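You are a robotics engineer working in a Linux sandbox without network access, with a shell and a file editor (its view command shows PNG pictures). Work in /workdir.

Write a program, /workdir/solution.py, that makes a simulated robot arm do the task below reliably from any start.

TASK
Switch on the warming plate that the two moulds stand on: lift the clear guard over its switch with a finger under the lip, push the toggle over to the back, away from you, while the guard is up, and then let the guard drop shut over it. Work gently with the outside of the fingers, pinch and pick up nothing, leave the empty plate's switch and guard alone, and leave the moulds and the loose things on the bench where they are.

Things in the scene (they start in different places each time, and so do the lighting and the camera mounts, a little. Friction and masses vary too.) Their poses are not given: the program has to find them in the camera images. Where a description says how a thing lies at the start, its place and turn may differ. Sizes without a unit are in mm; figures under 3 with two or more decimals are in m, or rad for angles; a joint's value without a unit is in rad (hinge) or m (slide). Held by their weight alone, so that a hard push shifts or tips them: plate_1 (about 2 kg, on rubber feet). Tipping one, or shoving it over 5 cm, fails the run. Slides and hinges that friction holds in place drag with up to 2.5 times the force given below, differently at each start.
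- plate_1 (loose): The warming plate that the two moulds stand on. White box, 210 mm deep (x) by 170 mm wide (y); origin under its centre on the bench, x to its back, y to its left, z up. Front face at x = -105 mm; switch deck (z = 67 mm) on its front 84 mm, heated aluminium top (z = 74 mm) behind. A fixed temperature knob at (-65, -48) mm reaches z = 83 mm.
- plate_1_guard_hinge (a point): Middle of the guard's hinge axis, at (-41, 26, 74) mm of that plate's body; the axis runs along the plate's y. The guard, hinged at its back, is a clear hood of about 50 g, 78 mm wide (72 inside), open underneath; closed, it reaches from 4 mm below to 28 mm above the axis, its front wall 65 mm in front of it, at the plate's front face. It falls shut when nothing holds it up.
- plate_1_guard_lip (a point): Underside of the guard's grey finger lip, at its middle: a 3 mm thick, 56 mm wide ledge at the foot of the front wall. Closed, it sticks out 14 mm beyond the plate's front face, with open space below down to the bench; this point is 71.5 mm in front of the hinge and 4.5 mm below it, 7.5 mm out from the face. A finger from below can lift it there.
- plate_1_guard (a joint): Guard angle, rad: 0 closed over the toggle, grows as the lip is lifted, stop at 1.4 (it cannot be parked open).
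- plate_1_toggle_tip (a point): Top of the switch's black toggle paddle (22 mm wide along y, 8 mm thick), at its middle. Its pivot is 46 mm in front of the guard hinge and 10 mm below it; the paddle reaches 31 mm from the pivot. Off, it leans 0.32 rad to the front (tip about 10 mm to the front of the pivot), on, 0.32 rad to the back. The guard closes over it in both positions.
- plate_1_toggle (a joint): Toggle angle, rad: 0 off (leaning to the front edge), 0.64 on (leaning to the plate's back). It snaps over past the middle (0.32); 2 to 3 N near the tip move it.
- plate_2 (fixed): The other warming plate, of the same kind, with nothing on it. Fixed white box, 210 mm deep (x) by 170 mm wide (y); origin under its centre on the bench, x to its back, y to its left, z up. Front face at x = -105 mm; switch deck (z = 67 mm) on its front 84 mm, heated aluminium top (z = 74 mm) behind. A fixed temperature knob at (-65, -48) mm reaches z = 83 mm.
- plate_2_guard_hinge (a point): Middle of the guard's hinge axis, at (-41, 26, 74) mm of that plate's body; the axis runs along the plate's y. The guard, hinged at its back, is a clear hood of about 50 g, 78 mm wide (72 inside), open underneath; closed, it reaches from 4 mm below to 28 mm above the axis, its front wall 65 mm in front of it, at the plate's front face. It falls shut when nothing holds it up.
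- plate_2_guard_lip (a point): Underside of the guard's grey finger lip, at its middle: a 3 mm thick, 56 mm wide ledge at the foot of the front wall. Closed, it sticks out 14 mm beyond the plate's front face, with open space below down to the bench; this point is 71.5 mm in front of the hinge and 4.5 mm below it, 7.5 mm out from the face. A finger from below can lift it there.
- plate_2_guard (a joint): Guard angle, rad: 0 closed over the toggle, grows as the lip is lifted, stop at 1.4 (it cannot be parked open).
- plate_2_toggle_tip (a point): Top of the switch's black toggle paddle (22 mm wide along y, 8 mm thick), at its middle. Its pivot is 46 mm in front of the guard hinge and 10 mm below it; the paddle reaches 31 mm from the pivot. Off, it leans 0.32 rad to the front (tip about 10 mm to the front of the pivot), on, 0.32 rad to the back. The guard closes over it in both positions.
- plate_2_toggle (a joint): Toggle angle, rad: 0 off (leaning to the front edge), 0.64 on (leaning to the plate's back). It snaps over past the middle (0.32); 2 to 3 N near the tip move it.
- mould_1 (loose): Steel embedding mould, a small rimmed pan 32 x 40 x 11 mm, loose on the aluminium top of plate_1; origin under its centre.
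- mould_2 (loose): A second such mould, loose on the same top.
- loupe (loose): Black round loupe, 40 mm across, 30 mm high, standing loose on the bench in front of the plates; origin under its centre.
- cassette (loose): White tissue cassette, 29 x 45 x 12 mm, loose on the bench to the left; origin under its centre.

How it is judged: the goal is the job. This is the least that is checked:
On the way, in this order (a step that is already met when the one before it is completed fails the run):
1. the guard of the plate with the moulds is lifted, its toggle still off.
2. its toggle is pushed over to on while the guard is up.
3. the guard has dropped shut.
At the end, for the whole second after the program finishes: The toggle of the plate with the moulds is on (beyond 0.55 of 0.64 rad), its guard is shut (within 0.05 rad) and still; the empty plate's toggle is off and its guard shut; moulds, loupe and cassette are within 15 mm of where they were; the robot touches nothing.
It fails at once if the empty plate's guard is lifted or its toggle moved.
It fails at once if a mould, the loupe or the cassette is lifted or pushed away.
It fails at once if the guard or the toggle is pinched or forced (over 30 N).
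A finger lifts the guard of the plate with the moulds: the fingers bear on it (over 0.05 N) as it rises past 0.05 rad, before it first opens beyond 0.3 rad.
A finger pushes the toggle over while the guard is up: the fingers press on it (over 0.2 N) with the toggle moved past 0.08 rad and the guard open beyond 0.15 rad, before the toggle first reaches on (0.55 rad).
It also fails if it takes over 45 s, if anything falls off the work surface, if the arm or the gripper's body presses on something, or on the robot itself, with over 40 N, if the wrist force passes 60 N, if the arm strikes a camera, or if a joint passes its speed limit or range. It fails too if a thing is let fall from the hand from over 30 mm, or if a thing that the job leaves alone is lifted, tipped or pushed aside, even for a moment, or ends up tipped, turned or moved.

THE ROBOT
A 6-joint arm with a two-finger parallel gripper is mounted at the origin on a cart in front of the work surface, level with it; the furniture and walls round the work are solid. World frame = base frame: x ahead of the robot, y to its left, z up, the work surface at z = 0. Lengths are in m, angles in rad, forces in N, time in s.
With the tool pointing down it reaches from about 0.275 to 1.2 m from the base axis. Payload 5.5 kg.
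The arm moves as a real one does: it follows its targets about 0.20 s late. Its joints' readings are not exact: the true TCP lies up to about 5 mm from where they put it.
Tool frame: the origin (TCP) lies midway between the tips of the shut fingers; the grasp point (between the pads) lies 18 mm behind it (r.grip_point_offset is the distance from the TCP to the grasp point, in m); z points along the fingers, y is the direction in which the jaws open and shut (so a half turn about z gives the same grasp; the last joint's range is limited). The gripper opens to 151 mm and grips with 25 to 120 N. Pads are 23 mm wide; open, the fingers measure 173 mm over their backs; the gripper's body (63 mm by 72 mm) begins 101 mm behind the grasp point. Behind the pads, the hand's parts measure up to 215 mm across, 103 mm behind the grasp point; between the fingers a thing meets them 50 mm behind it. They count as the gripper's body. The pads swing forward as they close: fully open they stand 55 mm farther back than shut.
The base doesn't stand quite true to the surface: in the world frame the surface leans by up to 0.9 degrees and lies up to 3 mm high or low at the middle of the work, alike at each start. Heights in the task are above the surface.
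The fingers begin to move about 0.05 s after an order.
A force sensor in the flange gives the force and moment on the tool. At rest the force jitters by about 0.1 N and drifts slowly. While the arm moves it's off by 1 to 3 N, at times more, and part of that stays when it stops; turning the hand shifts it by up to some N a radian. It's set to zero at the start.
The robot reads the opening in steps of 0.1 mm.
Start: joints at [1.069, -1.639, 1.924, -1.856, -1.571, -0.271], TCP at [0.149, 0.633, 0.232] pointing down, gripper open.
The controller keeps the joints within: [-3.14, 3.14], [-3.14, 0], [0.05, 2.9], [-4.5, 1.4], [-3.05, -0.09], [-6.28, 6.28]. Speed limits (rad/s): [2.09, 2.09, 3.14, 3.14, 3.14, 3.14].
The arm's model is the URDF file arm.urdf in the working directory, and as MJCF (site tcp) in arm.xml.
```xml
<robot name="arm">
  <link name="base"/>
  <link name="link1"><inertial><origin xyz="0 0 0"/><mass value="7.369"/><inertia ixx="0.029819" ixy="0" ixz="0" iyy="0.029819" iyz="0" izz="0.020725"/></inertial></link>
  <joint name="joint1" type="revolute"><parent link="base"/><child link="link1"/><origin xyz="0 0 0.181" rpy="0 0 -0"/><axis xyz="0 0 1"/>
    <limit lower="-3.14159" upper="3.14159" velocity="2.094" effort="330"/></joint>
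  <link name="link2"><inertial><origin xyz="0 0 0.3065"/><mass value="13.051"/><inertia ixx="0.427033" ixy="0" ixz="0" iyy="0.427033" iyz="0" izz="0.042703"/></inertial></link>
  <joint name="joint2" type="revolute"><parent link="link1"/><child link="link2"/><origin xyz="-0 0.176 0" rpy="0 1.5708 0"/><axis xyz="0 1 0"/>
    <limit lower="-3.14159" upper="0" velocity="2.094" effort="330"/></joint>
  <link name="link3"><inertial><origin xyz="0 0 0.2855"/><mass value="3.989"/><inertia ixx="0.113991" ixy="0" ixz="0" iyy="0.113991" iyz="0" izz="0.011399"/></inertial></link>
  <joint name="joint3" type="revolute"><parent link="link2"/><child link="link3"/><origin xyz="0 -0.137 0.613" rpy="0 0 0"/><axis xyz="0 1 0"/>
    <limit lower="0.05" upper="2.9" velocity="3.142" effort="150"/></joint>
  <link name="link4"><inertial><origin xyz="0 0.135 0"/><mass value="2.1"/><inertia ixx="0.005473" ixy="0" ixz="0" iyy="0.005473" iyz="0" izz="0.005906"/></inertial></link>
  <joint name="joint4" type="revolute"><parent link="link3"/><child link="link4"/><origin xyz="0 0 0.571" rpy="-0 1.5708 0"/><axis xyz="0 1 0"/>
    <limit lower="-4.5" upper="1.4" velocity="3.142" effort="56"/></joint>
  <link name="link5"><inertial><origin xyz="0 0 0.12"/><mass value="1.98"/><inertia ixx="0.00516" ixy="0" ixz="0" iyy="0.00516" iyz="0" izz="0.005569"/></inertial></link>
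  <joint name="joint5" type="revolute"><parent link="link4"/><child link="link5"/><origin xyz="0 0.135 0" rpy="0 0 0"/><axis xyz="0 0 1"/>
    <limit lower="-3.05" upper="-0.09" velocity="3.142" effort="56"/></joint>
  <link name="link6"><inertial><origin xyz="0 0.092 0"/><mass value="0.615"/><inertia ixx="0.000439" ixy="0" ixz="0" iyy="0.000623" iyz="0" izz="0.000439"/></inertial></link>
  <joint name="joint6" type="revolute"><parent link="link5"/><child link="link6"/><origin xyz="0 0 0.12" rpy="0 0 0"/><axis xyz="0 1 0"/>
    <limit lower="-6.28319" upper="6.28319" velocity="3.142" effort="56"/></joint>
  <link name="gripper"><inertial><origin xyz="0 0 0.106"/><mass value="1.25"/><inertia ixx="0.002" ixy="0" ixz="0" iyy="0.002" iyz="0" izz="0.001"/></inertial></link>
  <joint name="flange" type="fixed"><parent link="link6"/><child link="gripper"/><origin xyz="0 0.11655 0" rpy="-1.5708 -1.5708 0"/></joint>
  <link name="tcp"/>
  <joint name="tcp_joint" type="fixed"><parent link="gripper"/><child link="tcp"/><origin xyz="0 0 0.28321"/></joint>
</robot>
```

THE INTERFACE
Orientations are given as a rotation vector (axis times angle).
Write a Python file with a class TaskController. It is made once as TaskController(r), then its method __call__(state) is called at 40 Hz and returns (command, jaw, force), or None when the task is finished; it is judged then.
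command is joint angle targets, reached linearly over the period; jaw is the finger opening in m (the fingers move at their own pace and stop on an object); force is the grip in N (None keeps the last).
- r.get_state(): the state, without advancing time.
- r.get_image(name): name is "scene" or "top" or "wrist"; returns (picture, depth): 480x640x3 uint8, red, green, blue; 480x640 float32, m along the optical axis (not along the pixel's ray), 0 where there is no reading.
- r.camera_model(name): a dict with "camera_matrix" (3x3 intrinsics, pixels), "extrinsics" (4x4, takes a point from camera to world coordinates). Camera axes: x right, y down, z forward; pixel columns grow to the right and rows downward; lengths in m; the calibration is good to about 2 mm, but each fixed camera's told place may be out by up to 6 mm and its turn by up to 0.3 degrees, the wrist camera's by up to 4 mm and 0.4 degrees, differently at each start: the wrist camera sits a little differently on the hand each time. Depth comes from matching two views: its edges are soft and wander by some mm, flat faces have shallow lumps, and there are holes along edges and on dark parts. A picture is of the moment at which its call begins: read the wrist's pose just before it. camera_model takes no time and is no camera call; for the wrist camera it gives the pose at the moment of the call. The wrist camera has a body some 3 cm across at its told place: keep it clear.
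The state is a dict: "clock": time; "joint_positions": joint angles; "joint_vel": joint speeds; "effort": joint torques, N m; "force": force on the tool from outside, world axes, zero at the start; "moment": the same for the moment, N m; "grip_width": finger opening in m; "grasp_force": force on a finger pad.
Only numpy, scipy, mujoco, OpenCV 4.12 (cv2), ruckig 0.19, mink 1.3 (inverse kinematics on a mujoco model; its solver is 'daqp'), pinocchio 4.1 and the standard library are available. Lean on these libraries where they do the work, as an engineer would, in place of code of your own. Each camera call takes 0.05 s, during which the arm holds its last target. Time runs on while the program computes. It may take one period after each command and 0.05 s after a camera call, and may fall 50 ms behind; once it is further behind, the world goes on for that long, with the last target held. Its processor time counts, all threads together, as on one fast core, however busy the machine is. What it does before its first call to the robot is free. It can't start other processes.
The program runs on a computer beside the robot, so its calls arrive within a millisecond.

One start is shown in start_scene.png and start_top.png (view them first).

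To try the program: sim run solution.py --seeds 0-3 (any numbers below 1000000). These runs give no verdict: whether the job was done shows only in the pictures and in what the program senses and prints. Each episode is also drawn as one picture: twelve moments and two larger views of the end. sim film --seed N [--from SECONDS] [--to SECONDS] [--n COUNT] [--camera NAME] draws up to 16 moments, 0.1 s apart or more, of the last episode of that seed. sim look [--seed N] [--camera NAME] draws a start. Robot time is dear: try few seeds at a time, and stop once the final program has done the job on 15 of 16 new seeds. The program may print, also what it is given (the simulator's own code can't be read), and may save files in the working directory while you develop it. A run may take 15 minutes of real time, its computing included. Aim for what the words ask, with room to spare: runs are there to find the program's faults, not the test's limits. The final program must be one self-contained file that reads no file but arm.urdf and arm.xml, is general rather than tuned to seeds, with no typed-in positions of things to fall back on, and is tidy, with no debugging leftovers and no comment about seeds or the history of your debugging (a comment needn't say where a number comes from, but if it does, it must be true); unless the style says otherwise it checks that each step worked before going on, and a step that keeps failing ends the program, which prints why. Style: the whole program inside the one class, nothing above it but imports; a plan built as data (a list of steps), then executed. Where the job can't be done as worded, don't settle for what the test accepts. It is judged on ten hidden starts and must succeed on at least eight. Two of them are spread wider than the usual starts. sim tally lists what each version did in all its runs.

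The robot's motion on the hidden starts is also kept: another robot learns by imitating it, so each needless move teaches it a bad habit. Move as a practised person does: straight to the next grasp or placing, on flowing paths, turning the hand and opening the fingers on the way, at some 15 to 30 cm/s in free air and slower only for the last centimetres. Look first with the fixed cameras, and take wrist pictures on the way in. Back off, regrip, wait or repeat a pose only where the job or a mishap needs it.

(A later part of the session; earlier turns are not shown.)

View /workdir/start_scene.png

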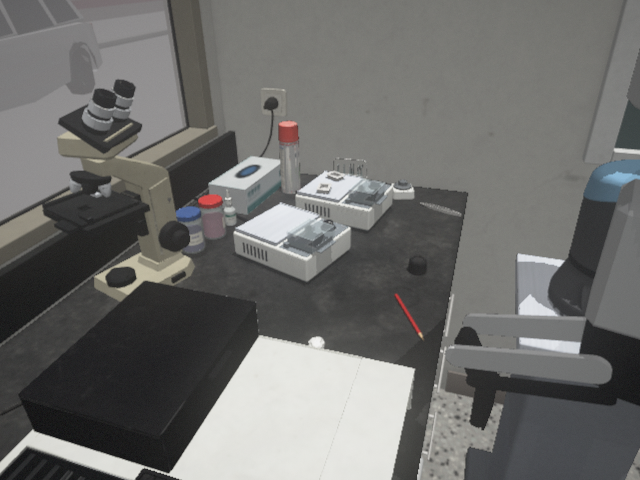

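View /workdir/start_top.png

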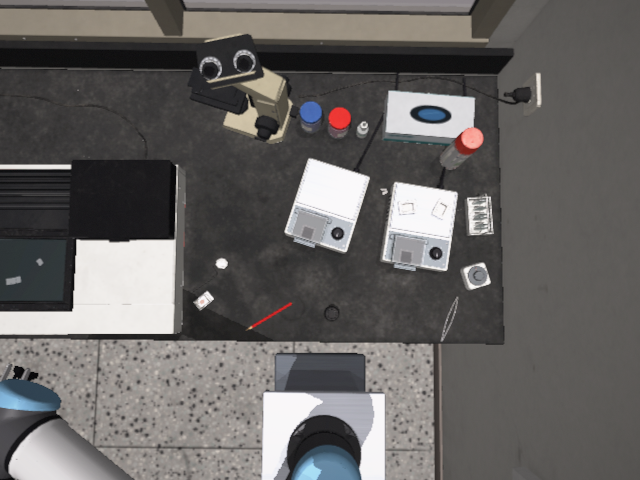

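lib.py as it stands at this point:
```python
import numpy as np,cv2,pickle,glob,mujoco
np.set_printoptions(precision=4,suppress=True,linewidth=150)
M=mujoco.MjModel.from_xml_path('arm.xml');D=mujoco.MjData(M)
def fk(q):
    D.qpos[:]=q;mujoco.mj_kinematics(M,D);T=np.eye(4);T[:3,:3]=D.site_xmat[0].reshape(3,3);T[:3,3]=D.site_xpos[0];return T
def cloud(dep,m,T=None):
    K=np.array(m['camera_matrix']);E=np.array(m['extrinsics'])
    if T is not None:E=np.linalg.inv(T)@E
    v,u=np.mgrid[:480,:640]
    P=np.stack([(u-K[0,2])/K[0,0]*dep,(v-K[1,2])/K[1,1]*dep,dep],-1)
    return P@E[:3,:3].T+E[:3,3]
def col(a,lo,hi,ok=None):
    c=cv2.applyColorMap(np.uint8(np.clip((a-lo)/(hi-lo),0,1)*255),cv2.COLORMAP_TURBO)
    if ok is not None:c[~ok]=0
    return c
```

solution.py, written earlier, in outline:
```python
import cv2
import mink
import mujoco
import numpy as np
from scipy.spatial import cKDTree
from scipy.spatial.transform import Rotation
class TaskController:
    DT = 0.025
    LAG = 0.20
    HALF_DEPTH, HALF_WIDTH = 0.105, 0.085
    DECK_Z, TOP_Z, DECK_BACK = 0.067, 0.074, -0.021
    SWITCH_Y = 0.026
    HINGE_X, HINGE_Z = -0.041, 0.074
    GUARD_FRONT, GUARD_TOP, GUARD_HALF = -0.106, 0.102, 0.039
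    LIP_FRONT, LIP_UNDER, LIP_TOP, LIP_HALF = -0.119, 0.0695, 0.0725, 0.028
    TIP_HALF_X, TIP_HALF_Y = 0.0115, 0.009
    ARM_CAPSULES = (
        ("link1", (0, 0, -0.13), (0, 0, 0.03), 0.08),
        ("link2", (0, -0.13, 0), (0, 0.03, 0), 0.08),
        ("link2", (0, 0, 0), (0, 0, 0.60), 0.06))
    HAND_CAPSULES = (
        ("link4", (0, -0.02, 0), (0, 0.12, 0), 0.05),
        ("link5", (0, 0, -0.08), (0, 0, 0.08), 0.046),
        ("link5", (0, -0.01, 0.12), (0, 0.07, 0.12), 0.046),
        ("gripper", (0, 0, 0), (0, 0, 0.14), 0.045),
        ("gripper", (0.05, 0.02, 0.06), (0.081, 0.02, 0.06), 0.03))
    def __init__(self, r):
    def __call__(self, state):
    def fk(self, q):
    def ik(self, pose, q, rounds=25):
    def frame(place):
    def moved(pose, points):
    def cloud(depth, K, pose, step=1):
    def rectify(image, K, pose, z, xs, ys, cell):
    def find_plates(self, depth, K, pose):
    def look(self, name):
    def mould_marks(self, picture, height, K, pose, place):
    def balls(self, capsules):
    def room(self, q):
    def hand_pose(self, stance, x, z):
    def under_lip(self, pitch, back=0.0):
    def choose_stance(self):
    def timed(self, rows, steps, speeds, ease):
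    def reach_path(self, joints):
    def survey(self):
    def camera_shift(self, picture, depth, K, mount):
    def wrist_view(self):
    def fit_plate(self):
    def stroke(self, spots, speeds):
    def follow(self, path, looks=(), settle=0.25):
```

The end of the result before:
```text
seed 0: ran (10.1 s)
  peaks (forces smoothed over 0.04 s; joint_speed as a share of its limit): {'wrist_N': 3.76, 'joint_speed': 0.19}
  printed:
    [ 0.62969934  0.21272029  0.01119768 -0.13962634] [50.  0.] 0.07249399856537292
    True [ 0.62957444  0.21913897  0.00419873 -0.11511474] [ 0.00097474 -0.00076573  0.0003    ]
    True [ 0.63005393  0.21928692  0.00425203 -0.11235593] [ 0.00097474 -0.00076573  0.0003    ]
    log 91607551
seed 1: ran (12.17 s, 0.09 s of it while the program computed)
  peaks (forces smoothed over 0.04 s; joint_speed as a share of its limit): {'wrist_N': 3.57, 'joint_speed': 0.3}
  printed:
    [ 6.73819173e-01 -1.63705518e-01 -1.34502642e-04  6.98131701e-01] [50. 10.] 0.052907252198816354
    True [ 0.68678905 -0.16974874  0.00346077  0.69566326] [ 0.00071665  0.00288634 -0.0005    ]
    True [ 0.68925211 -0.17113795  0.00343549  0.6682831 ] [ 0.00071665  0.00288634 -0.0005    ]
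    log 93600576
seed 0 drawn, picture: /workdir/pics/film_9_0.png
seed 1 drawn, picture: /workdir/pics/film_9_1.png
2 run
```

```bash
cd /workdir; cat > an.py <<'E'
from lib import *
import sys
from solution import TaskController as C
c=C(None);rows=[]
for k in sys.argv[1:]:
    d=pickle.load(open(f'data/r_{k}.pkl','rb'));c.stance=d['stance']
    F=np.linalg.inv(c.frame(d['place']));H=c.hand_pose(d['stance'],0,0)
    L=d['log']
    for l in L[-170::3]:
        U=(F@fk(l[7:13]))[:3,3]-H[:3,3];print(round(l[0],2),(U*1e3).round(1),(F[:3,:3]@l[13:16]).round(1))
    r=[]
    for n,t,q,(im,dep,K,E) in d['pics'][2:6]:
        P=c.cloud(dep,K,F@E)
        r.append(np.vstack([cv2.resize(a[60:280,180:400],None,fx=2.2,fy=2.2,interpolation=cv2.INTER_CUBIC) for a in (im[...,::-1],col(P[...,2],.05,.15,dep>0))]))
    rows.append(np.hstack(r))
cv2.imwrite('m.png',np.vstack(rows))
E
python an.py 91607551 93600576
```

View /workdir/m.png

```text
4.32 [-110.9    0.    52. ] [ 4.5 -6.   3.8]
4.4 [-110.7    0.    51.8] [ 4.3 -6.   3.9]
4.47 [-110.6   -0.    51.9] [ 4.6 -5.7  3.5]
4.55 [-110.6   -0.    52.7] [ 4.8 -5.6  3.7]
4.62 [-110.6   -0.    54.5] [ 4.7 -6.3  3.7]
4.7 [-110.5   -0.    57.3] [ 4.5 -6.3  4.1]
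4.78 [-110.5    0.    60.5] [ 4.4 -6.7  3.9]
4.85 [-110.5   -0.    64. ] [ 4.5 -6.7  3.1]
4.92 [-110.5   -0.    67.7] [ 4.8 -5.8  3.6]
5.0 [-110.4   -0.    71.4] [ 4.8 -6.4  3.4]
5.08 [-110.2    0.    75.1] [ 4.6 -6.7  3. ]
5.15 [-109.6    0.    78.7] [ 3.  -6.6  3. ]
5.22 [-108.8    0.    82. ] [ 3.9 -6.6  4.3]
5.3 [-108.1    0.    84.6] [ 3.1 -6.2  3.9]
5.38 [-107.6    0.    86.3] [ 2.2 -5.9  4.6]
5.45 [-107.3   -0.    87.2] [ 3.  -6.4  4.4]
5.52 [-107.2   -0.    87.6] [ 3.2 -6.5  4.2]
5.65 [-107.1    0.    87.8] [ 3.2 -6.2  4. ]
5.72 [-107.1   -0.    87.9] [ 3.5 -6.4  4. ]
5.8 [-107.1   -0.    87.8] [ 2.8 -6.3  4. ]
5.88 [-106.7    0.    87.8] [ 3.3 -6.2  4.2]
5.95 [-105.8   -0.    87.7] [ 3.7 -6.2  4.2]
6.02 [-104.3   -0.    87.5] [ 3.  -5.6  4.4]
6.1 [-102.5   -0.    87.3] [ 3.3 -5.3  4.1]
6.18 [-100.6   -0.    87.2] [ 3.3 -6.   4.7]
6.25 [-98.6   0.   87.3] [ 3.1 -6.2  4.2]
6.32 [-96.8   0.   87.3] [ 0.  -6.3  6.2]
6.4 [-94.9  -0.   87.5] [ 0.9 -6.2  5.6]
6.48 [-93.    0.   87.7] [ 1.2 -5.8  6. ]
6.55 [-91.1   0.   88. ] [ 1.7 -6.6  5.5]
6.62 [-89.4   0.   88.2] [ 2.6 -6.1  5.3]
6.7 [-88.1   0.   88.3] [ 4.2 -5.6  4.7]
6.78 [-87.3  -0.   88.4] [ 3.7 -6.   4. ]
6.85 [-86.9   0.   88.4] [ 4.  -5.8  4.1]
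6.92 [-86.7  -0.   88.4] [ 3.4 -5.5  4.1]
7.0 [-86.6  -0.   88.5] [ 3.5 -5.6  4.1]
7.12 [-86.6  -0.   88.5] [ 3.5 -6.   4.1]
7.2 [-86.6  -0.   88.4] [ 3.5 -5.7  4. ]
7.28 [-86.7   0.   88.4] [ 3.9 -5.8  3.8]
7.35 [-87.1   0.   88.5] [ 4.9 -5.8  4.2]
7.42 [-88.4   0.   88.5] [ 4.6 -5.8  3.8]
7.5 [-91.1  -0.   88.4] [ 5.3 -5.7  4.4]
7.58 [-94.7  -0.   88.4] [ 5.4 -5.6  3.4]
7.65 [-98.7   0.   88.4] [ 4.8 -6.4  3.9]
7.72 [-103.    -0.    88.2] [ 4.5 -5.5  3.3]
7.8 [-107.4    0.    88.2] [ 5.1 -5.5  4.1]
7.88 [-112.    -0.    88.2] [ 5.2 -5.3  4.2]
7.95 [-116.8    0.    88.8] [ 4.6 -5.8  4.1]
8.02 [-122.2    0.    90.7] [ 5.2 -5.8  2.8]
8.1 [-128.3    0.    94.1] [ 5.3 -5.7  4.1]
8.18 [-134.6    0.1   98.5] [ 4.1 -5.5  4.1]
8.25 [-140.5    0.1  103. ] [ 4.5 -6.7  4.5]
8.32 [-144.9    0.1  106.3] [ 4.5 -7.3  5.2]
8.4 [-147.4    0.1  108.3] [ 4.2 -6.1  4.7]
8.48 [-148.8    0.1  109.3] [ 4.7 -6.2  4.4]
8.55 [-149.4    0.1  109.7] [ 4.9 -5.9  3.9]
8.62 [-149.7    0.1  109.9] [ 5.  -6.3  3.8]
6.39 [-111.    0.   52.] [-4.6  2.1 -2. ]
6.47 [-110.7    0.    51.8] [-4.3  1.9 -2.3]
6.54 [-110.6    0.    51.9] [-4.3  1.9 -2.3]
6.62 [-110.6    0.1   52.7] [-4.2  1.8 -2.7]
6.69 [-110.5    0.1   54.6] [-4.9  1.7 -1.9]
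6.77 [-110.5    0.1   57.3] [-4.5  1.4 -2.2]
6.84 [-110.5    0.    60.6] [-4.1  2.3 -3.9]
6.92 [-110.6   -0.    64.1] [-5.   2.5 -3.1]
6.99 [-110.5    0.    67.7] [-4.   1.5 -2.8]
7.07 [-110.4    0.    71.4] [-4.6  1.  -2.7]
7.14 [-110.2   -0.    75.1] [-4.2  2.3 -2.5]
7.22 [-109.6   -0.    78.7] [-4.3  1.9 -2.9]
7.29 [-108.8   -0.    82.1] [-5.7  1.3 -2.3]
7.37 [-108.1   -0.1   84.7] [-5.9  1.9 -1.4]
7.44 [-107.6   -0.1   86.4] [-5.5  2.4 -2. ]
7.52 [-107.3   -0.1   87.3] [-5.6  2.2 -1.9]
7.59 [-107.2   -0.1   87.7] [-5.2  1.8 -2.4]
7.72 [-107.1   -0.1   87.9] [-4.9  1.5 -2.1]
7.79 [-107.1   -0.1   88. ] [-5.1  1.4 -2.2]
7.87 [-107.    -0.1   88. ] [-5.1  1.6 -2.1]
7.94 [-106.6   -0.1   88. ] [-5.2  1.3 -1.9]
8.02 [-105.7   -0.1   87.8] [-5.1  1.7 -1.7]
8.09 [-104.2   -0.1   87.6] [-5.3  1.9 -1.8]
8.17 [-102.4   -0.1   87.4] [-4.9  1.4 -2.2]
8.24 [-100.5   -0.1   87.3] [-5.2  2.3 -2.5]
8.32 [-98.6  -0.   87.3] [-5.6  1.6 -2.2]
8.39 [-96.8  -0.1  87.5] [-8.3  2.2 -0.7]
8.47 [-94.9  -0.1  87.6] [-7.8  2.1 -0.9]
8.54 [-93.   -0.2  87.9] [-7.1  2.2 -1.2]
8.62 [-91.2  -0.2  88.1] [-6.2  2.2 -1.4]
8.69 [-89.4  -0.2  88.3] [-6.   1.5 -1.6]
8.77 [-88.1  -0.1  88.4] [-4.9  1.3 -1.7]
8.84 [-87.3  -0.   88.4] [-5.1  1.3 -1.7]
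8.92 [-86.9  -0.   88.5] [-5.2  2.1 -2. ]
8.99 [-86.7  -0.   88.5] [-4.8  1.9 -2.2]
9.07 [-86.6  -0.1  88.5] [-4.9  1.9 -2.2]
9.19 [-86.6  -0.   88.5] [-5.   1.7 -2. ]
9.27 [-86.5  -0.   88.5] [-4.8  1.7 -2.1]
9.34 [-86.6  -0.1  88.5] [-4.9  1.7 -2.1]
9.42 [-87.    0.   88.5] [-4.2  1.9 -2.4]
9.49 [-88.5   0.   88.5] [-3.7  1.8 -2.7]
9.57 [-91.2   0.   88.4] [-3.4  1.7 -1.8]
9.64 [-94.7   0.   88.3] [-4.1  1.5 -2.4]
9.72 [-98.8  -0.   88.3] [-3.9  1.7 -1.9]
9.79 [-103.     0.    88.2] [-4.6  1.3 -1.5]
9.87 [-107.5   -0.    88.2] [-3.7  1.3 -2.2]
9.94 [-112.    -0.    88.2] [-4.   1.6 -2.9]
10.02 [-116.7    0.    88.8] [-3.3  2.1 -2.9]
10.09 [-122.1    0.1   90.6] [-3.   1.3 -3. ]
10.17 [-128.3   -0.    94. ] [-3.6  2.1 -1.7]
10.24 [-134.7   -0.1   98.4] [-4.1  1.6 -1.4]
10.32 [-140.6   -0.2  102.8] [-4.4  0.6 -1.7]
10.39 [-145.    -0.3  106.2] [-4.6  1.5 -1.8]
10.47 [-147.6   -0.3  108.2] [-4.   1.6 -1.9]
10.54 [-148.9   -0.2  109.2] [-4.3  1.8 -2.6]
10.62 [-149.5   -0.1  109.6] [-3.5  1.5 -2.6]
10.69 [-149.8   -0.   109.8] [-4.   1.5 -2.5]
```

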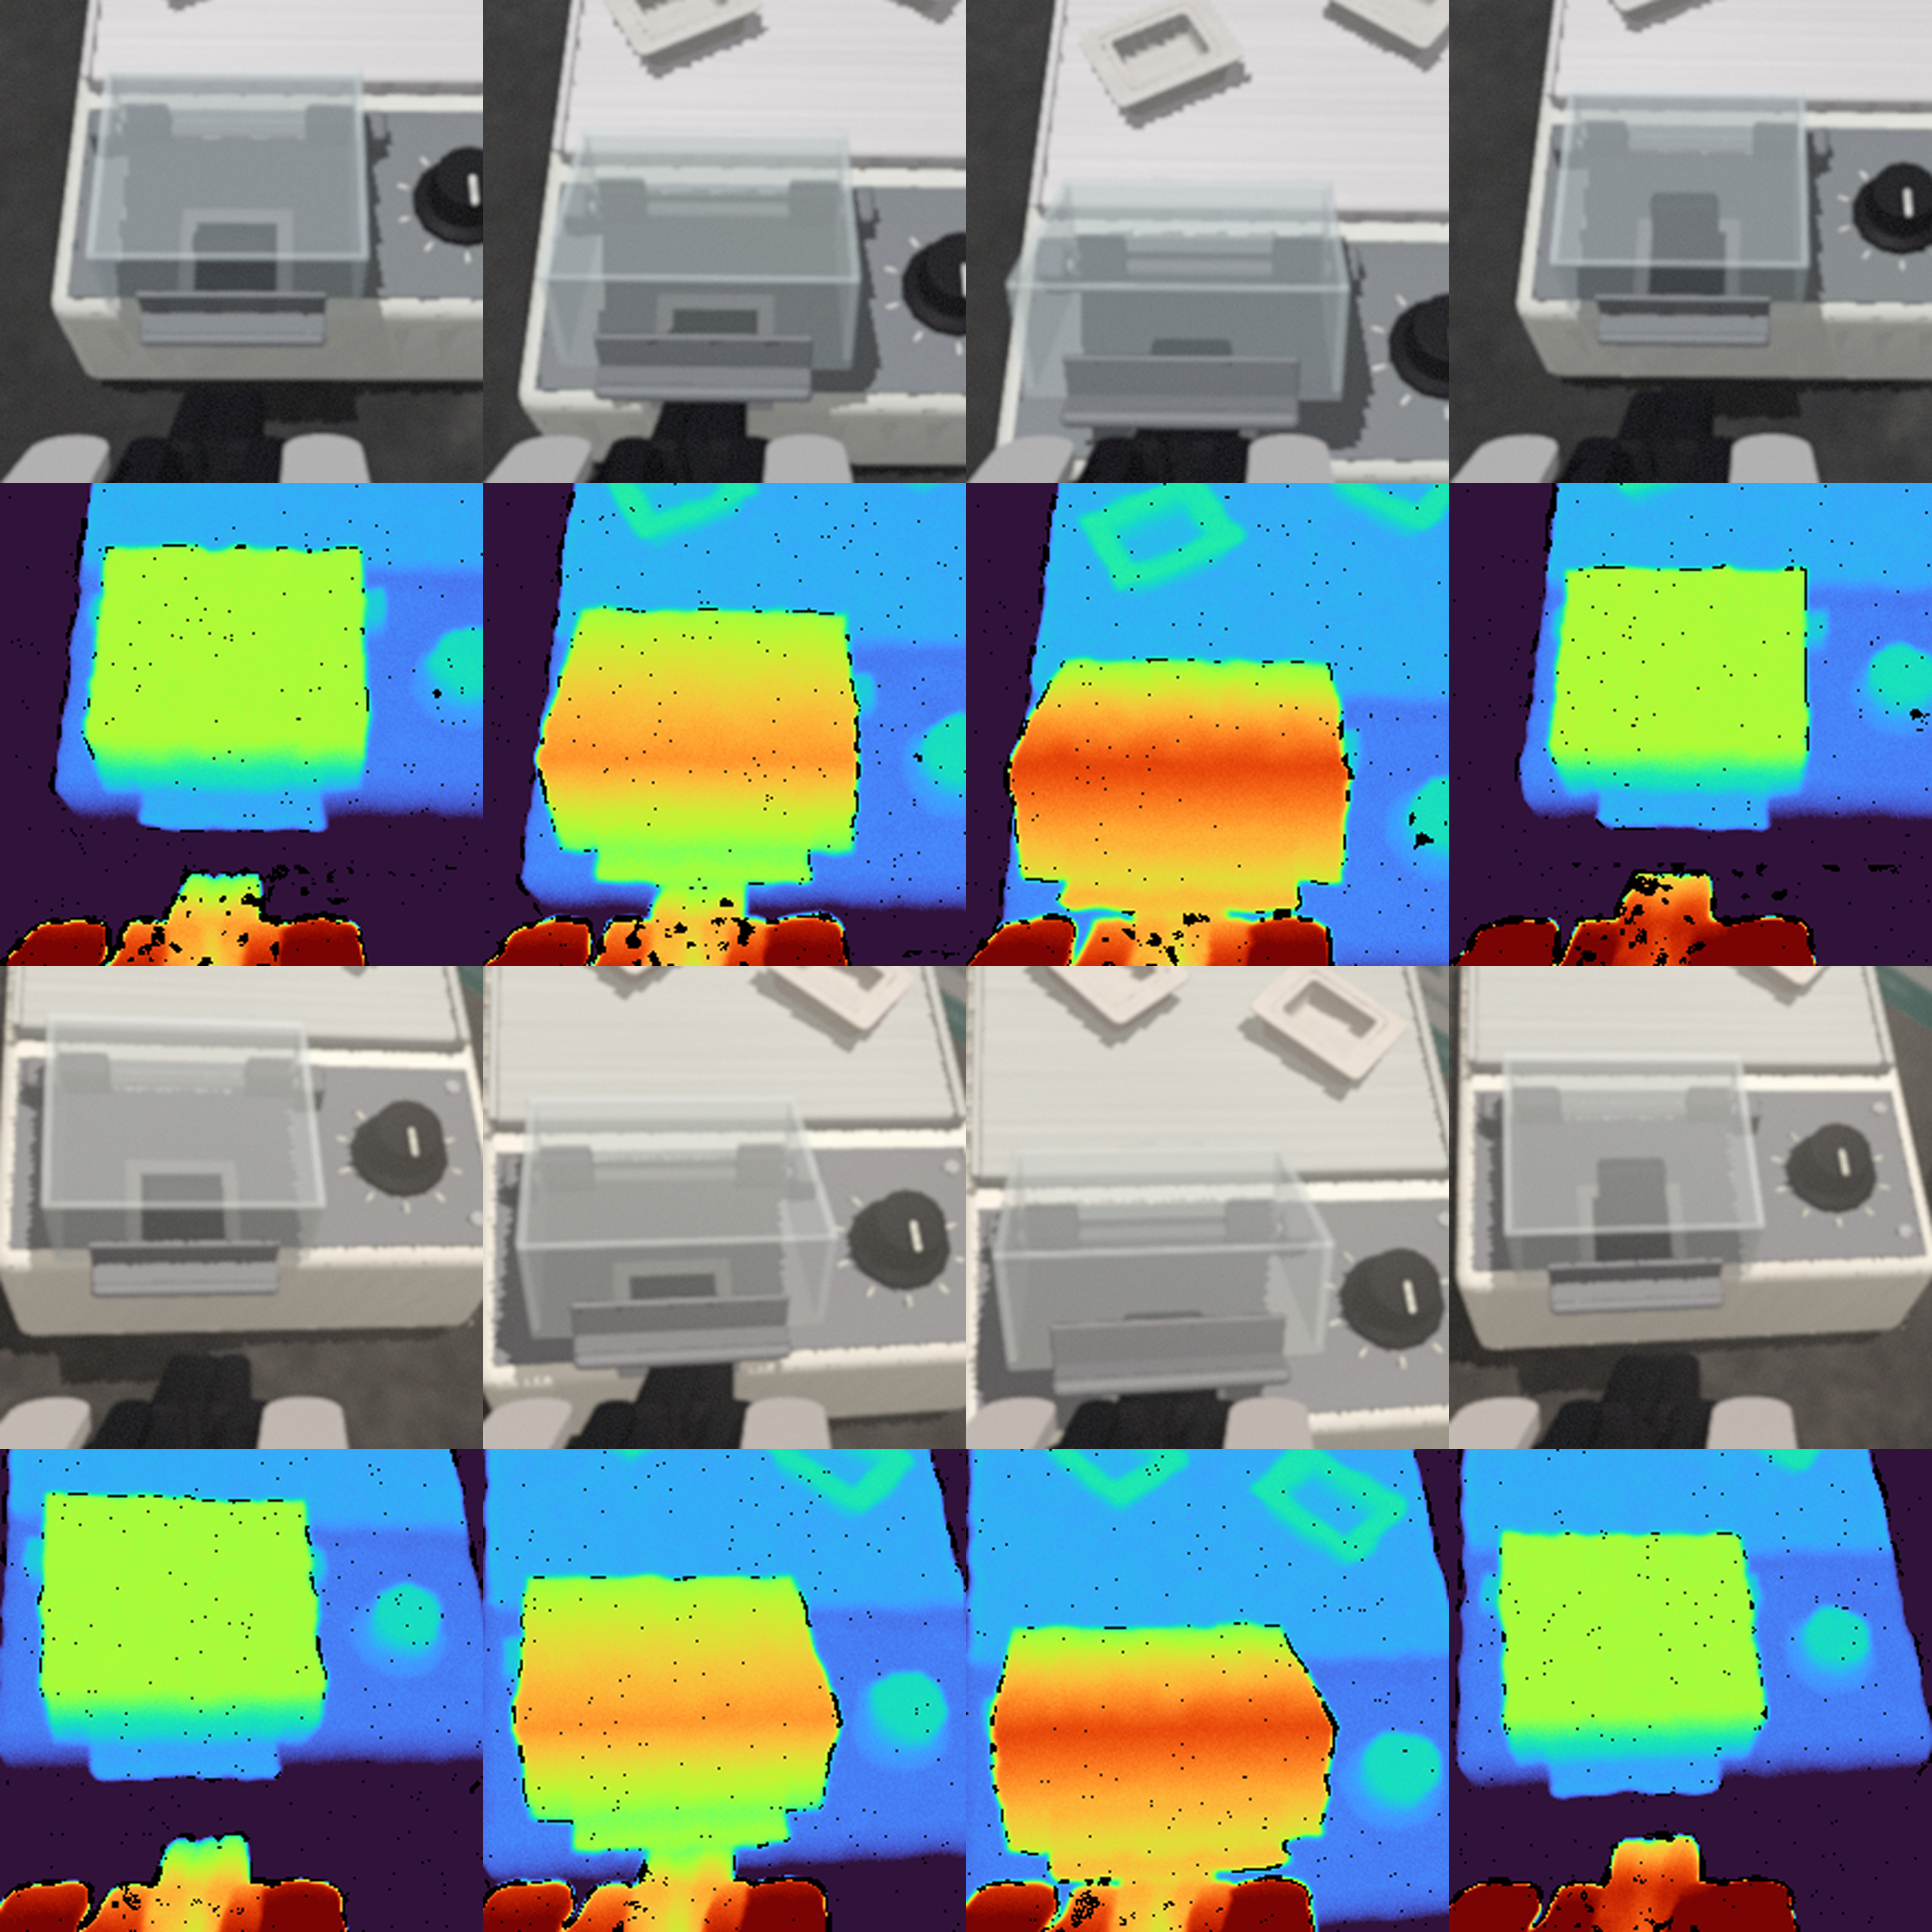

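```bash
cd /workdir; cp solution.py proto.py; cat > solution.py <<'E'
import cv2
import mink
import mujoco
import numpy as np
from scipy.spatial import cKDTree
from scipy.spatial.transform import Rotation


class TaskController:
    """Switches on the warming plate that carries the moulds.

    The shut fingers slope down towards the plate like one finger. Their tip slips under the
    guard's lip, rises, and pushes the toggle over while the guard rides on their upper side.
    Drawing them back lowers the guard until it drops shut.

    A "place" is a plate's (x, y, z, yaw) in the world. A "spot" is the (x, z), in the plate's
    frame, of the fingertip's leading upper corner. The "stance" is the fingers' (pitch, slant):
    how steeply they point down, and how far from the side they come.
    """

    DT = 0.025
    GRIP = 25.0
    ATTEMPTS = 3
    SMOOTHING_TICKS = 16
    FREE_FORCE, WORK_FORCE = 25.0, 12.0      # a larger change of force stops the move

    # The plate, in its own frame.
    HALF_DEPTH, HALF_WIDTH = 0.105, 0.085
    DECK_Z, DECK_BACK, TOP_Z = 0.067, -0.021, 0.074
    SWITCH_Y = 0.026
    HINGE_X, HINGE_Z = -0.041, 0.074
    GUARD_FRONT, GUARD_TOP, GUARD_HALF = -0.106, 0.102, 0.039
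    LIP_FRONT, LIP_Z = -0.119, 0.0695
    PADDLE_ON_X, PADDLE_ON_Z = -0.078, 0.091   # just below the paddle's top, when it is on

    # Spots of the fingertip.
    LIFT_X, LIP_GAP = -0.1105, 0.005         # it rises here, after passing this far under the lip
    PUSH_Z = 0.087
    PUSH_END = (-0.0865, 0.0885)             # past the toggle's snap, short of its stop
    HOVER, CLOSE = 0.055, 0.025              # distances up the slope from the spot under the lip
    OVERHEAD = (-0.17, 0.22)                 # the swing bends towards this spot

    # The shut hand, in the tool frame.
    TIP_HALF_X, TIP_HALF_Y = 0.0115, 0.009
    LINK_X, LINK_Y, LINK_END_Z = 0.0207, 0.024, -0.1593   # the two grey links the camera sees
    WRIST_BACK, SHOULDER_OFFSET = 0.4, 0.174

    # Rough hulls for clearance: body, two ends in its frame, radius.
    ARM_HULL = (("link1", (0, 0, -0.13), (0, 0, 0.03), 0.08),
                ("link2", (0, -0.13, 0), (0, 0.03, 0), 0.08),
                ("link2", (0, 0, 0), (0, 0, 0.60), 0.06))
    HAND_HULL = (("link4", (0, -0.02, 0), (0, 0.12, 0), 0.05),
                 ("link5", (0, 0, -0.08), (0, 0, 0.08), 0.046),
                 ("link5", (0, -0.01, 0.12), (0, 0.07, 0.12), 0.046),
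                 ("gripper", (0, 0, 0), (0, 0, 0.14), 0.045),
                 ("gripper", (0.05, 0.02, 0.06), (0.081, 0.02, 0.06), 0.03))
    LEAST_ROOM, AMPLE_ROOM = 0.01, 0.05

    def __init__(self, r):
        self.r = r
        cv2.setNumThreads(1)
        self.model = mujoco.MjModel.from_xml_path("arm.xml")
        self.arm = mink.Configuration(self.model)
        self.tcp_task = mink.FrameTask("tcp", "site", position_cost=1.0, orientation_cost=0.3)
        window = np.hanning(self.SMOOTHING_TICKS + 2)[1:-1]
        self.window = window / window.sum()
        self.state = self.targets = self.forces = None
        self.place = self.stance = self.obstacles = self.camera_shift = None
        self.script = self.run()

    def __call__(self, state):
        self.state = state
        command = next(self.script, None)
        return None if command is None else (command, 0.0, self.GRIP)

    # ---- The plan and its execution ----

    def make_plan(self, swing):
        """A step follows joint "targets", or "legs" of (spot, speed); its check names any fault."""
        return [
            dict(name="swing to the switch", targets=swing, limit=self.FREE_FORCE, check=self.check_plate),
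            dict(name="close in", legs=[(self.under_lip(self.CLOSE), 0.08)], check=self.check_plate),
            dict(name="lift the guard", check=self.check_guard_up,
                 legs=[(self.under_lip(), 0.05), (self.under_lip(), 0.05),
                       ((self.LIFT_X, self.PUSH_Z - 0.008), 0.05),
                       ((self.LIFT_X + 0.004, self.PUSH_Z + 0.001), 0.04)]),
            dict(name="push the toggle", settle=0.5, check=self.check_snap,
                 legs=[((self.GUARD_FRONT + 0.006, self.PUSH_Z), 0.03), (self.PUSH_END, 0.025)]),
            dict(name="let the guard drop", settle=0.5, check=self.check_result,
                 legs=[((self.LIP_FRONT - 0.004, self.PUSH_Z), 0.06), (self.under_lip(0.07), 0.12)]),
        ]

    def run(self):
        self.halt()
        for _ in range(self.ATTEMPTS):
            fault = self.survey()
            if not fault:
                break
        swing = None if fault else self.choose_stance()
        if swing is None:
            print("Stopped:", fault or "there is no room to reach the switch")
            return
        plan = self.make_plan(swing)
        fault = yield from self.execute(plan[:1])
        for _ in range(0 if fault else self.ATTEMPTS):
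            fault = yield from self.execute(plan[1:])
            if fault:
                print("Backing out:", fault)
                fault = (yield from self.execute([self.back_out()])) and fault
            if not fault:
                break
        print(f"Stopped: {fault}" if fault else "The plate is on and its guard is shut.")

    def back_out(self):
        """The step that draws the fingers clear from wherever a fault left them."""
        self.halt()
        x, _, z = self.fingertip()
        return dict(name="back out", settle=0.6, check=self.check_result,
                    legs=[((min(x, self.LIP_FRONT - 0.004), z), 0.05), (self.under_lip(0.07), 0.1)])

    def execute(self, steps):
        """Runs the steps until one fails, and returns that fault."""
        for step in steps:
            targets = step["targets"] if "targets" in step else self.stroke(step["legs"])
            self.forces = [np.array(self.state["force"])]
            limit = step.get("limit", self.WORK_FORCE)
            fault = (yield from self.follow(targets, limit)) or (yield from self.hold(step.get("settle", 0), limit))
            if not fault and step["check"]():
                fault = (yield from self.hold(0.6, limit)) or step["check"]()   # look again, at rest
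            if fault:
                return f"{step['name']}: {fault}"
        return None

    def follow(self, targets, limit):
        """Yields a moving average of the targets, so that one step flows into the next."""
        for q in targets:
            if q is None:
                return "the spot is out of reach"
            self.targets = np.vstack([self.targets[1:], q])
            yield self.window @ self.targets
            self.forces.append(np.array(self.state["force"]))
            if np.linalg.norm(self.forces[-1] - self.forces[0]) > limit:
                self.halt()
                yield self.targets[-1]
                return "the hand is blocked"
        return None

    def hold(self, seconds, limit):
        return self.follow([self.targets[-1]] * round(seconds / self.DT), limit)

    def halt(self):
        self.targets = np.tile(self.state["joint_positions"], (self.SMOOTHING_TICKS, 1))

    # ---- Checks: each returns a fault, or None ----

    def check_plate(self):
        """Refines the plate's place from its front face and the guard's top."""
        if self.state["grip_width"] > 0.003:
            return "the fingers are not shut"
        points = self.wrist_view()[-1]
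        points = self.moved(self.frame(self.place), points)
        place = self.place
        for band in (0.02, 0.01, 0.005, 0.003):
            x, y, z = self.moved(np.linalg.inv(self.frame(place)), points).T
            face = (np.abs(x + self.HALF_DEPTH) < band) & (z > 0.02) & (z < 0.052) & (np.abs(y) < 0.07)
            hood = (np.abs(z - self.GUARD_TOP) < band) & (x > -0.095) & (x < -0.055)
            if face.sum() < 100 or hood.sum() < 300:
                return "the wrist camera does not see the plate's front and its shut guard"
            left = face & (y > np.median(y[face]))
            (xl, yl), (xr, yr) = (np.median([x[half], y[half]], axis=1) for half in (left, face & ~left))
            slope = (xl - xr) / (yl - yr) if yl - yr > 0.03 else 0.0
            offset = np.array([xl - slope * yl + self.HALF_DEPTH,
                               np.percentile(y[hood], [5, 95]).mean() - self.SWITCH_Y,
                               np.median(z[hood]) - self.GUARD_TOP])
            place = np.r_[self.moved(self.frame(place), offset), place[3] - slope]
        self.place = place
        return None

    def check_guard_up(self):
        if not self.guard_angle(self.wrist_view()[-1]) > 0.1:
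            return "the guard did not rise"
        return None

    def check_snap(self):
        """The toggle resists the finger, then jumps away from it."""
        resistance = -np.array(self.forces) @ self.frame(self.place)[:3, 0]
        resistance = np.convolve(resistance, np.ones(3) / 3, "valid")
        if resistance.max() - resistance[-1] < 1.2:
            return "the toggle did not snap over"
        return None

    def check_result(self):
        picture, K, pose, points = self.wrist_view()
        if not abs(self.guard_angle(points)) < 0.04:
            return "the guard is not shut"
        if self.paddle_shade(picture, K, pose) > 0.9:
            return "the toggle is not on"
        return None

    # ---- The top camera ----

    def survey(self):
        """Finds the plate with the moulds and the things to keep clear of; returns any fault."""
        picture, depth, K, pose = self.look("top")
        height, bench = self.height_image(depth, K, pose)
        plates = self.find_plates(height, bench, K, pose)
        if len(plates) < 2:
            return "the top camera does not show two plates"
        marks = [self.mould_marks(picture, height, K, pose, place) for place in plates]
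        if max(marks) < 1.5 * min(marks):
            return "it is unclear which plate the moulds stand on"
        self.place = plates[int(np.argmax(marks))]
        points = self.cloud(cv2.medianBlur(depth, 5), K, pose, 4).reshape(-1, 3)
        robot = (points[:, 0] < 0.28) & (points[:, 1] > -0.25)
        self.obstacles = cKDTree(points[~robot & (points[:, 2] > 0.02)])
        return None

    def height_image(self, depth, K, pose):
        """Each pixel's height above the bench, and the bench plane: z = bench . (x, y, 1)."""
        points = self.cloud(depth, K, pose, 1)
        sample = points[::4, ::4].reshape(-1, 3)
        sample = sample[(sample[:, 0] > 0.3) & (np.abs(sample[:, 1]) < 0.45)]
        across, bench = np.c_[sample[:, :2], np.ones(len(sample))], np.zeros(3)
        for band in (0.025, 0.008, 0.004):
            near = np.abs(sample[:, 2] - across @ bench) < band
            bench = np.linalg.lstsq(across[near], sample[near, 2], rcond=None)[0]
        height = np.nan_to_num(points[..., 2] - points[..., :2] @ bench[:2] - bench[2])
        height = np.float32(np.clip(height, 0, 0.15))
        height = np.where(depth > 0, height, cv2.dilate(height, np.ones((3, 3))))
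        return cv2.medianBlur(height, 3), bench

    def find_plates(self, height, bench, K, pose):
        """The two best separate matches of the plate's relief, over all yaws that face the robot."""
        cell, reach, middle = 0.004, 0.56, (0.62, 0.0)
        x, y = np.meshgrid(np.arange(-30, 31) * cell, np.arange(-25, 26) * cell, indexing="ij")
        relief = np.where(x < self.DECK_BACK, self.DECK_Z, self.TOP_Z)
        relief *= (np.abs(x) < self.HALF_DEPTH) & (np.abs(y) < self.HALF_WIDTH)
        relief[(x > self.GUARD_FRONT) & (x < self.HINGE_X)
               & (np.abs(y - self.SWITCH_Y) < self.GUARD_HALF)] = self.GUARD_TOP
        relief = cv2.GaussianBlur(np.float32(relief), (0, 0), 1)
        matches = []
        for yaw in np.radians(np.arange(-80, 81, 4)):
            turned = self.frame([*middle, bench @ [*middle, 1], yaw])
            view = self.rectify(height, K, np.linalg.inv(turned) @ pose, self.TOP_Z,
                                (-reach, reach), (-reach, reach), cell)
            misfit = cv2.matchTemplate(view, relief, cv2.TM_SQDIFF) / relief.size
            for _ in range(3):
                least, _, (column, row), _ = cv2.minMaxLoc(misfit)
                cv2.circle(misfit, (column, row), 30, 1.0, -1)
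                centre = np.array([row * cell - x[0, 0] - reach, column * cell - y[0, 0] - reach, 0])
                xy = self.moved(turned, centre)[:2]
                matches.append((least, *xy, bench @ [*xy, 1], yaw))
        plates = []
        for least, *place in sorted(matches):
            if least < 0.03 ** 2 and all(np.linalg.norm(p[:2] - place[:2]) > 0.15 for p in plates):
                plates.append(np.array(place))
        return plates[:2]

    def mould_marks(self, picture, height, K, pose, place):
        """Moulds put both thin dark lines and bumps on the otherwise plain heated top."""
        pose = np.linalg.inv(self.frame(place)) @ pose
        area = (self.TOP_Z, (0.0, 0.09), (-0.066, 0.066), 0.002)
        grey = self.rectify(np.float32(picture[..., 1]), K, pose, *area)
        lines = cv2.morphologyEx(grey, cv2.MORPH_BLACKHAT, np.ones((5, 5))) / grey.mean()
        low, high = np.percentile(cv2.blur(self.rectify(height, K, pose, *area), (5, 5)), [35, 93])
        return np.percentile(lines, 93) * (high - low)

    # ---- The wrist camera ----

    def wrist_view(self):
        """Picture, intrinsics, camera pose and the points round the switch, in the plate's frame."""
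        hand = self.fk(self.r.get_state()["joint_positions"])
        picture, depth, K, pose = self.look("wrist")
        mount = np.linalg.inv(hand) @ pose
        if self.camera_shift is None:
            self.camera_shift = self.calibrate(picture, depth, K, mount)
        mount[:3, 3] += self.camera_shift
        pose = np.linalg.inv(self.frame(self.place)) @ hand @ mount
        points = self.cloud(depth, K, pose, 2).reshape(-1, 3)
        return picture, K, pose, points[(np.abs(points - [-0.075, 0, 0.08]) < [0.055, 0.1, 0.075]).all(axis=1)]

    def calibrate(self, picture, depth, K, mount):
        """The error of the camera's told place on the hand, from where it sees the grey links."""
        x, y, z = self.cloud(depth, K, mount, 2).reshape(-1, 3).T
        span = (z > -0.11) & (z < -0.075) & (np.abs(y) < 0.045)
        links = span & (np.abs(np.abs(y) - self.LINK_Y) < 0.006) & (np.abs(x - self.LINK_X) < 0.008)
        if links.sum() < 100:
            return np.zeros(3)
        top = np.median(x[links])
        middle = np.percentile(y[span & (np.abs(x - top) < 0.0015)], [15, 85]).mean()
        # Along each link, find where it ends against the black body that shows between the two.
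        pose = np.array([[0, 0, 1, 0], [0, -1, 0, middle], [1, 0, 0, 0], [0, 0, 0, 1]]) @ mount
        cell, first, grey = 0.0002, -0.17, np.float32(picture[..., 1])
        left, body, right = (
            self.rectify(grey, K, pose, top, (first, -0.14), (at - 0.003, at + 0.003), cell).mean(axis=1)
            for at in (-self.LINK_Y, 0.0, self.LINK_Y))
        black = np.median(body[60:120])
        end = first + cell * min(np.argmax(link > 0.75 * black + 0.25 * link[-20:].mean())
                                 for link in (left, right))
        shift = np.array([self.LINK_X - top, -middle, self.LINK_END_Z - end])
        return np.where(np.abs(shift) < 0.007, shift, 0.0)

    def guard_angle(self, points):
        """The angle at which the guard's top takes in most points; NaN if it is not seen."""
        x, _, z = (points[np.abs(points[:, 1] - self.SWITCH_Y) < 0.02] - [self.HINGE_X, 0, self.HINGE_Z]).T
        angles = np.arange(-0.1, 0.9, 0.01)
        c, s = np.cos(angles)[:, None], np.sin(angles)[:, None]
        along, above = s * z - c * x, s * x + c * z - (self.GUARD_TOP - self.HINGE_Z)
        votes = (np.clip(1 - (above / 0.003) ** 2, 0, 1) * (np.abs(along - 0.035) < 0.025)).sum(axis=1)
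        return angles[votes.argmax()] if votes.max() > 200 else np.nan

    def paddle_shade(self, picture, K, pose):
        """Brightness where the black paddle stands when on, as a share of that around it."""
        grey = np.float32(picture[..., 1])
        x, y = self.PADDLE_ON_X, self.SWITCH_Y
        paddle, *around = (
            np.median(self.rectify(grey, K, pose, self.PADDLE_ON_Z, (x + dx - 0.002, x + dx + 0.002),
                                   (y + dy - 0.003, y + dy + 0.003), 0.0005))
            for dx, dy in ((0, 0), (0.012, 0), (0, -0.02), (0, 0.02)))
        return paddle / np.median(around)

    # ---- Paths ----

    def under_lip(self, back=0.0):
        """The spot under the lip, or the one a distance back up the fingers' slope from it."""
        c, s = np.cos(self.stance[0]), np.sin(self.stance[0])
        z = self.LIP_Z - ((self.LIFT_X - self.LIP_FRONT) * s + self.LIP_GAP) / c
        return self.LIFT_X - back * c, z + back * s

    def hand_pose(self, spot):
        """The tool's world pose for a spot. At any slant, its upper side lies flat under the lip."""
        pitch, slant = self.stance
        pose = np.eye(4)
        pose[:3, :3] = Rotation.from_euler("YXZ", [np.pi / 2 + pitch, slant, np.pi]).as_matrix()
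        lead = self.TIP_HALF_Y * abs(np.sin(slant)) * np.array([np.cos(pitch), 0, -np.sin(pitch)])
        aside = -0.007 * np.clip(slant / 0.35, -1, 1)   # brings the leading corner onto the paddle
        pose[:3, 3] = [spot[0], self.SWITCH_Y + aside, spot[1]] - self.TIP_HALF_X * pose[:3, 0] - lead
        return self.frame(self.place) @ pose

    def fingertip(self):
        """Where the latest target puts the fingertip, in the terms of a spot: (x, sideways, z)."""
        offset = self.fk(self.targets[-1])[:3, 3] - self.hand_pose((0, 0))[:3, 3]
        return offset @ self.frame(self.place)[:3, :3]

    def stroke(self, legs):
        """Yields joint targets along straight legs of (spot, speed)."""
        poses = [self.hand_pose(spot) for spot, _ in legs]
        corners = np.array([pose[:3, 3] for pose in [self.fk(self.targets[-1])] + poses])
        lengths = np.maximum(np.linalg.norm(np.diff(corners, axis=0), axis=1), 0.004)
        pose = poses[0]
        for pose[:3, 3] in self.timed(corners, lengths / [speed for _, speed in legs]):
            yield self.ik(pose, self.targets[-1])

    def choose_stance(self):
        """Takes the plainest stance with ample room, else the roomiest; returns the swing to it."""
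        stances = sorted(((pitch, slant) for pitch in (50, 55, 60) for slant in range(-40, 41, 10)),
                         key=lambda s: 2.2 * (s[0] - 50) + abs(s[1]) + 0.02 * s[1] ** 2)
        most, best = self.LEAST_ROOM, (None, None)
        for self.stance in np.radians(stances):
            joints = self.reach([self.under_lip(), self.PUSH_END, self.under_lip(self.HOVER), self.OVERHEAD])
            if joints is None:
                continue
            u = np.linspace(0, 1, 61)[:, None]
            curve = (1 - u) ** 2 * self.targets[-1] + 2 * u * (1 - u) * joints[3] + u ** 2 * joints[2]
            room = min(self.room(q) for q in [*joints[:2], *curve[12::6]])
            if room > most:
                most, best = room, (self.stance, curve)
            if most > self.AMPLE_ROOM:
                break
        self.stance, curve = best
        return None if curve is None else self.swing(curve)

    def reach(self, spots):
        """Joint angles for each spot, well inside the joint ranges, or None."""
        poses = [self.hand_pose(spot) for spot in spots]
        wrists = np.array([pose[:2, 3] - self.WRIST_BACK * pose[:2, 2] for pose in poses])
        radii = np.linalg.norm(wrists, axis=1)
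        if radii.min() < self.SHOULDER_OFFSET + 0.06:
            return None
        pan = np.arctan2(wrists[0, 1], wrists[0, 0]) - np.arcsin(self.SHOULDER_OFFSET / radii[0])
        joints = [np.array([pan, -1.9, 2.5, -2.6, -np.pi / 2, 0.0])]   # elbow up, hand down
        low, high = self.model.jnt_range.T
        for pose in poses:
            q = self.ik(pose, joints[-1])
            if q is None or (q < low + 0.06).any() or (q > high - 0.06).any():
                return None
            joints.append(q)
        return joints[1:]

    def swing(self, curve):
        """Joint targets along the curve: brisk in free air, slowing towards the plate."""
        tips = np.array([self.fk(q)[:3, 3] for q in curve])
        lengths = np.maximum(np.linalg.norm(np.diff(tips, axis=0), axis=1),
                             0.25 * np.abs(np.diff(curve, axis=0)).max(axis=1))
        to_go = np.cumsum(lengths[::-1])[::-1]
        return self.timed(curve, lengths / np.interp(to_go, [0.0, 0.07, 0.18], [0.08, 0.16, 0.28]))

    def timed(self, rows, durations):
        """The polyline through the rows, one sample a period."""
        times = np.r_[0, np.cumsum(durations)]
        ticks = np.linspace(0, times[-1], int(np.ceil(times[-1] / self.DT)) + 1)[1:]
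        return np.array([np.interp(ticks, times, column) for column in rows.T]).T

    def room(self, q):
        """The hand's and wrist's least distance from the arm itself and from the surroundings."""
        self.fk(q)
        arm, hand = self.balls(self.ARM_HULL), self.balls(self.HAND_HULL)
        own = np.linalg.norm(arm[:, None, :3] - hand[:, :3], axis=2) - arm[:, None, 3] - hand[:, 3]
        other = self.obstacles.query(hand[:, :3], distance_upper_bound=0.12)[0] - hand[:, 3]
        return min(own.min(), other.min())

    def balls(self, hull):
        """Rows of (x, y, z, radius) that fill a hull in the model's present pose."""
        rows = []
        for name, start, end, radius in hull:
            body = self.arm.data.body(name)
            centres = np.linspace(start, end, 8) @ body.xmat.reshape(3, 3).T + body.xpos
            rows.append(np.c_[centres, np.full(8, radius)])
        return np.vstack(rows)

    # ---- Geometry ----

    def fk(self, q):
        self.arm.update(np.asarray(q, float))
        return self.arm.get_transform_frame_to_world("tcp", "site").as_matrix()

    def ik(self, pose, q):
        self.arm.update(q)
        self.tcp_task.set_target(mink.SE3.from_matrix(pose))
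        for _ in range(25):
            step = mink.solve_ik(self.arm, [self.tcp_task], 1.0, "daqp", damping=1e-7, limits=[])
            size = np.abs(step).max()
            self.arm.integrate_inplace(step, 0.5 / max(size, 0.5))
            if size < 2e-3:
                return self.arm.q.copy()
        return None

    def look(self, name):
        camera = self.r.camera_model(name)
        picture, depth = self.r.get_image(name)
        return picture, depth, np.array(camera["camera_matrix"]), np.array(camera["extrinsics"])

    @staticmethod
    def frame(place):
        pose = np.eye(4)
        pose[:3, :3] = Rotation.from_euler("z", place[3]).as_matrix()
        pose[:3, 3] = place[:3]
        return pose

    @staticmethod
    def moved(pose, points):
        return points @ pose[:3, :3].T + pose[:3, 3]

    @classmethod
    def cloud(cls, depth, K, pose, step):
        """The point at every step-th pixel; NaN where there is no reading."""
        v, u = np.mgrid[0:depth.shape[0]:step, 0:depth.shape[1]:step]
        d = depth[::step, ::step]
        d = np.where(d > 0, d, np.nan)
        return cls.moved(pose, np.stack([(u - K[0, 2]) / K[0, 0] * d, (v - K[1, 2]) / K[1, 1] * d, d], -1))

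    @staticmethod
    def rectify(image, K, pose, z, xs, ys, cell):
        """The image resampled on the plane at z of the pose's parent frame: rows x, columns y."""
        grid = np.array([[0, cell, xs[0]], [cell, 0, ys[0]], [0, 0, z], [0, 0, 1]])
        size = (round((ys[1] - ys[0]) / cell) + 1, round((xs[1] - xs[0]) / cell) + 1)
        return cv2.warpPerspective(image, K @ np.linalg.inv(pose)[:3] @ grid, size,
                                   flags=cv2.INTER_LINEAR | cv2.WARP_INVERSE_MAP)
E
cat > off.py <<'E'
from lib import *
import time
from solution import TaskController as C
class R:
    def camera_model(s,n):p=s.p[3];return dict(camera_matrix=p[2],extrinsics=p[3])
    def get_image(s,n):return s.p[3][:2]
    def get_state(s):return dict(joint_positions=s.p[2])
r=R();c=C(r)
for f in sorted(glob.glob('data/r_*')):
    d=pickle.load(open(f,'rb'));r.p=d['pics'][0];c.state=dict(joint_positions=r.p[2],grip_width=0);c.halt();c.camera_shift=None
    print(c.survey(),c.place);c.place=d['place']
    for r.p in d['pics'][1:-1]:
        t=time.time();v=c.wrist_view();print('  ',c.guard_angle(v[-1]).round(2),c.paddle_shade(*v[:3]).round(2),c.camera_shift,time.time()-t)
# wide synthetic spread
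rng=np.random.default_rng(0);from collections import Counter
cnt=Counter();worst=[]
for i in range(400):
    c.place=np.array([rng.uniform(.52,.72),rng.uniform(-.3,.25),0,rng.uniform(-.9,.9)])
    c.halt();t=time.time();sw=c.choose_stance();t=time.time()-t
    if sw is None: cnt[None]+=1;print('none',c.place);continue
    cnt[tuple(np.degrees(c.stance).round())]+=1
    P=np.array([c.fk(q)[:3,3] for q in sw]);far=np.linalg.norm(P-P[-1],axis=1)
    L=c.moved(np.linalg.inv(c.frame(c.place)),P)
    own=np.linalg.norm(np.maximum(np.abs(L-[-.01,0,.05])-[.11,.085,.052],0),axis=1).min()
    mach=np.linalg.norm(np.maximum(np.c_[.29-P[:,0],.37-P[:,1],P[:,2]-.115],0),axis=1).min()
    mach2=np.linalg.norm(np.maximum(np.c_[.54-P[:,0],.37-P[:,1],P[:,2]-.195],0),axis=1).min()
    worst.append([min(c.room(q) for q in sw[::4]),own,mach,mach2,P[far>.15,2].min(),np.abs(np.diff(sw,axis=0)).max()/.025,len(sw)*.025,t])
print(cnt);print(np.percentile(worst,[0,5,50,100],axis=0))
E
python off.py
```

```text
None [ 0.6297  0.2127  0.0112 -0.1396]
   -0.0 1.0 [ 0.001  -0.0008  0.0003] 0.0166928768157959
   -0.0 1.0 [ 0.001  -0.0008  0.0003] 0.01089930534362793
   0.36 1.02 [ 0.001  -0.0008  0.0003] 0.011197805404663086
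   0.6 0.94 [ 0.001  -0.0008  0.0003] 0.011538267135620117
   -0.0 0.82 [ 0.001  -0.0008  0.0003] 0.010012626647949219
   -0.0 0.82 [ 0.001  -0.0008  0.0003] 0.010356903076171875
None [ 0.6738 -0.1637 -0.0001  0.6981]
   -0.0 1.0 [ 0.0007  0.0029 -0.0005] 0.014909982681274414
   -0.0 1.0 [ 0.0007  0.0029 -0.0005] 0.010900735855102539
   0.36 1.0 [ 0.0007  0.0029 -0.0005] 0.011253833770751953
   0.6 0.92 [ 0.0007  0.0029 -0.0005] 0.009765148162841797
   -0.0 0.83 [ 0.0007  0.0029 -0.0005] 0.008023500442504883
   -0.0 0.83 [ 0.0007  0.0029 -0.0005] 0.008004188537597656
none [ 0.7055  0.2324  0.     -0.8735]
Counter({(np.float64(50.0), np.float64(0.0)): 97, (np.float64(50.0), np.float64(10.0)): 36, (np.float64(55.0), np.float64(0.0)): 36, (np.float64(60.0), np.float64(0.0)): 25, (np.float64(50.0), np.float64(-10.0)): 22, (np.float64(50.0), np.float64(20.0)): 21, (np.float64(50.0), np.float64(-20.0)): 21, (np.float64(60.0), np.float64(-10.0)): 20, (np.float64(55.0), np.float64(-10.0)): 14, (np.float64(55.0), np.float64(-20.0)): 12, (np.float64(60.0), np.float64(-30.0)): 11, (np.float64(60.0), np.float64(-20.0)): 11, (np.float64(55.0), np.float64(10.0)): 10, (np.float64(50.0), np.float64(30.0)): 9, (np.float64(50.0), np.float64(-30.0)): 9, (np.float64(60.0), np.float64(-40.0)): 8, (np.float64(60.0), np.float64(20.0)): 6, (np.float64(60.0), np.float64(10.0)): 5, (np.float64(55.0), np.float64(20.0)): 5, (np.float64(55.0), np.float64(-30.0)): 4, (np.float64(60.0), np.float64(30.0)): 4, (np.float64(50.0), np.float64(40.0)): 3, (np.float64(55.0), np.float64(30.0)): 3, (np.float64(60.0), np.float64(40.0)): 2, (np.float64(55.0), np.float64(-40.0)): 2, (np.float64(55.0), np.float64(40.0)): 2, None: 1, (np.float64(50.0), np.float64(-40.0)): 1})
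[[0.0316 0.0239 0.0024 0.     0.1477 0.3344 2.15   0.0053]
 [0.0526 0.0276 0.038  0.0162 0.1551 0.4395 2.4225 0.0059]
 [0.0821 0.0324 0.0925 0.101  0.1688 0.6762 3.325  0.0216]
 [0.3499 0.0384 0.1406 0.2424 0.2157 1.1199 5.075  0.2082]]
```

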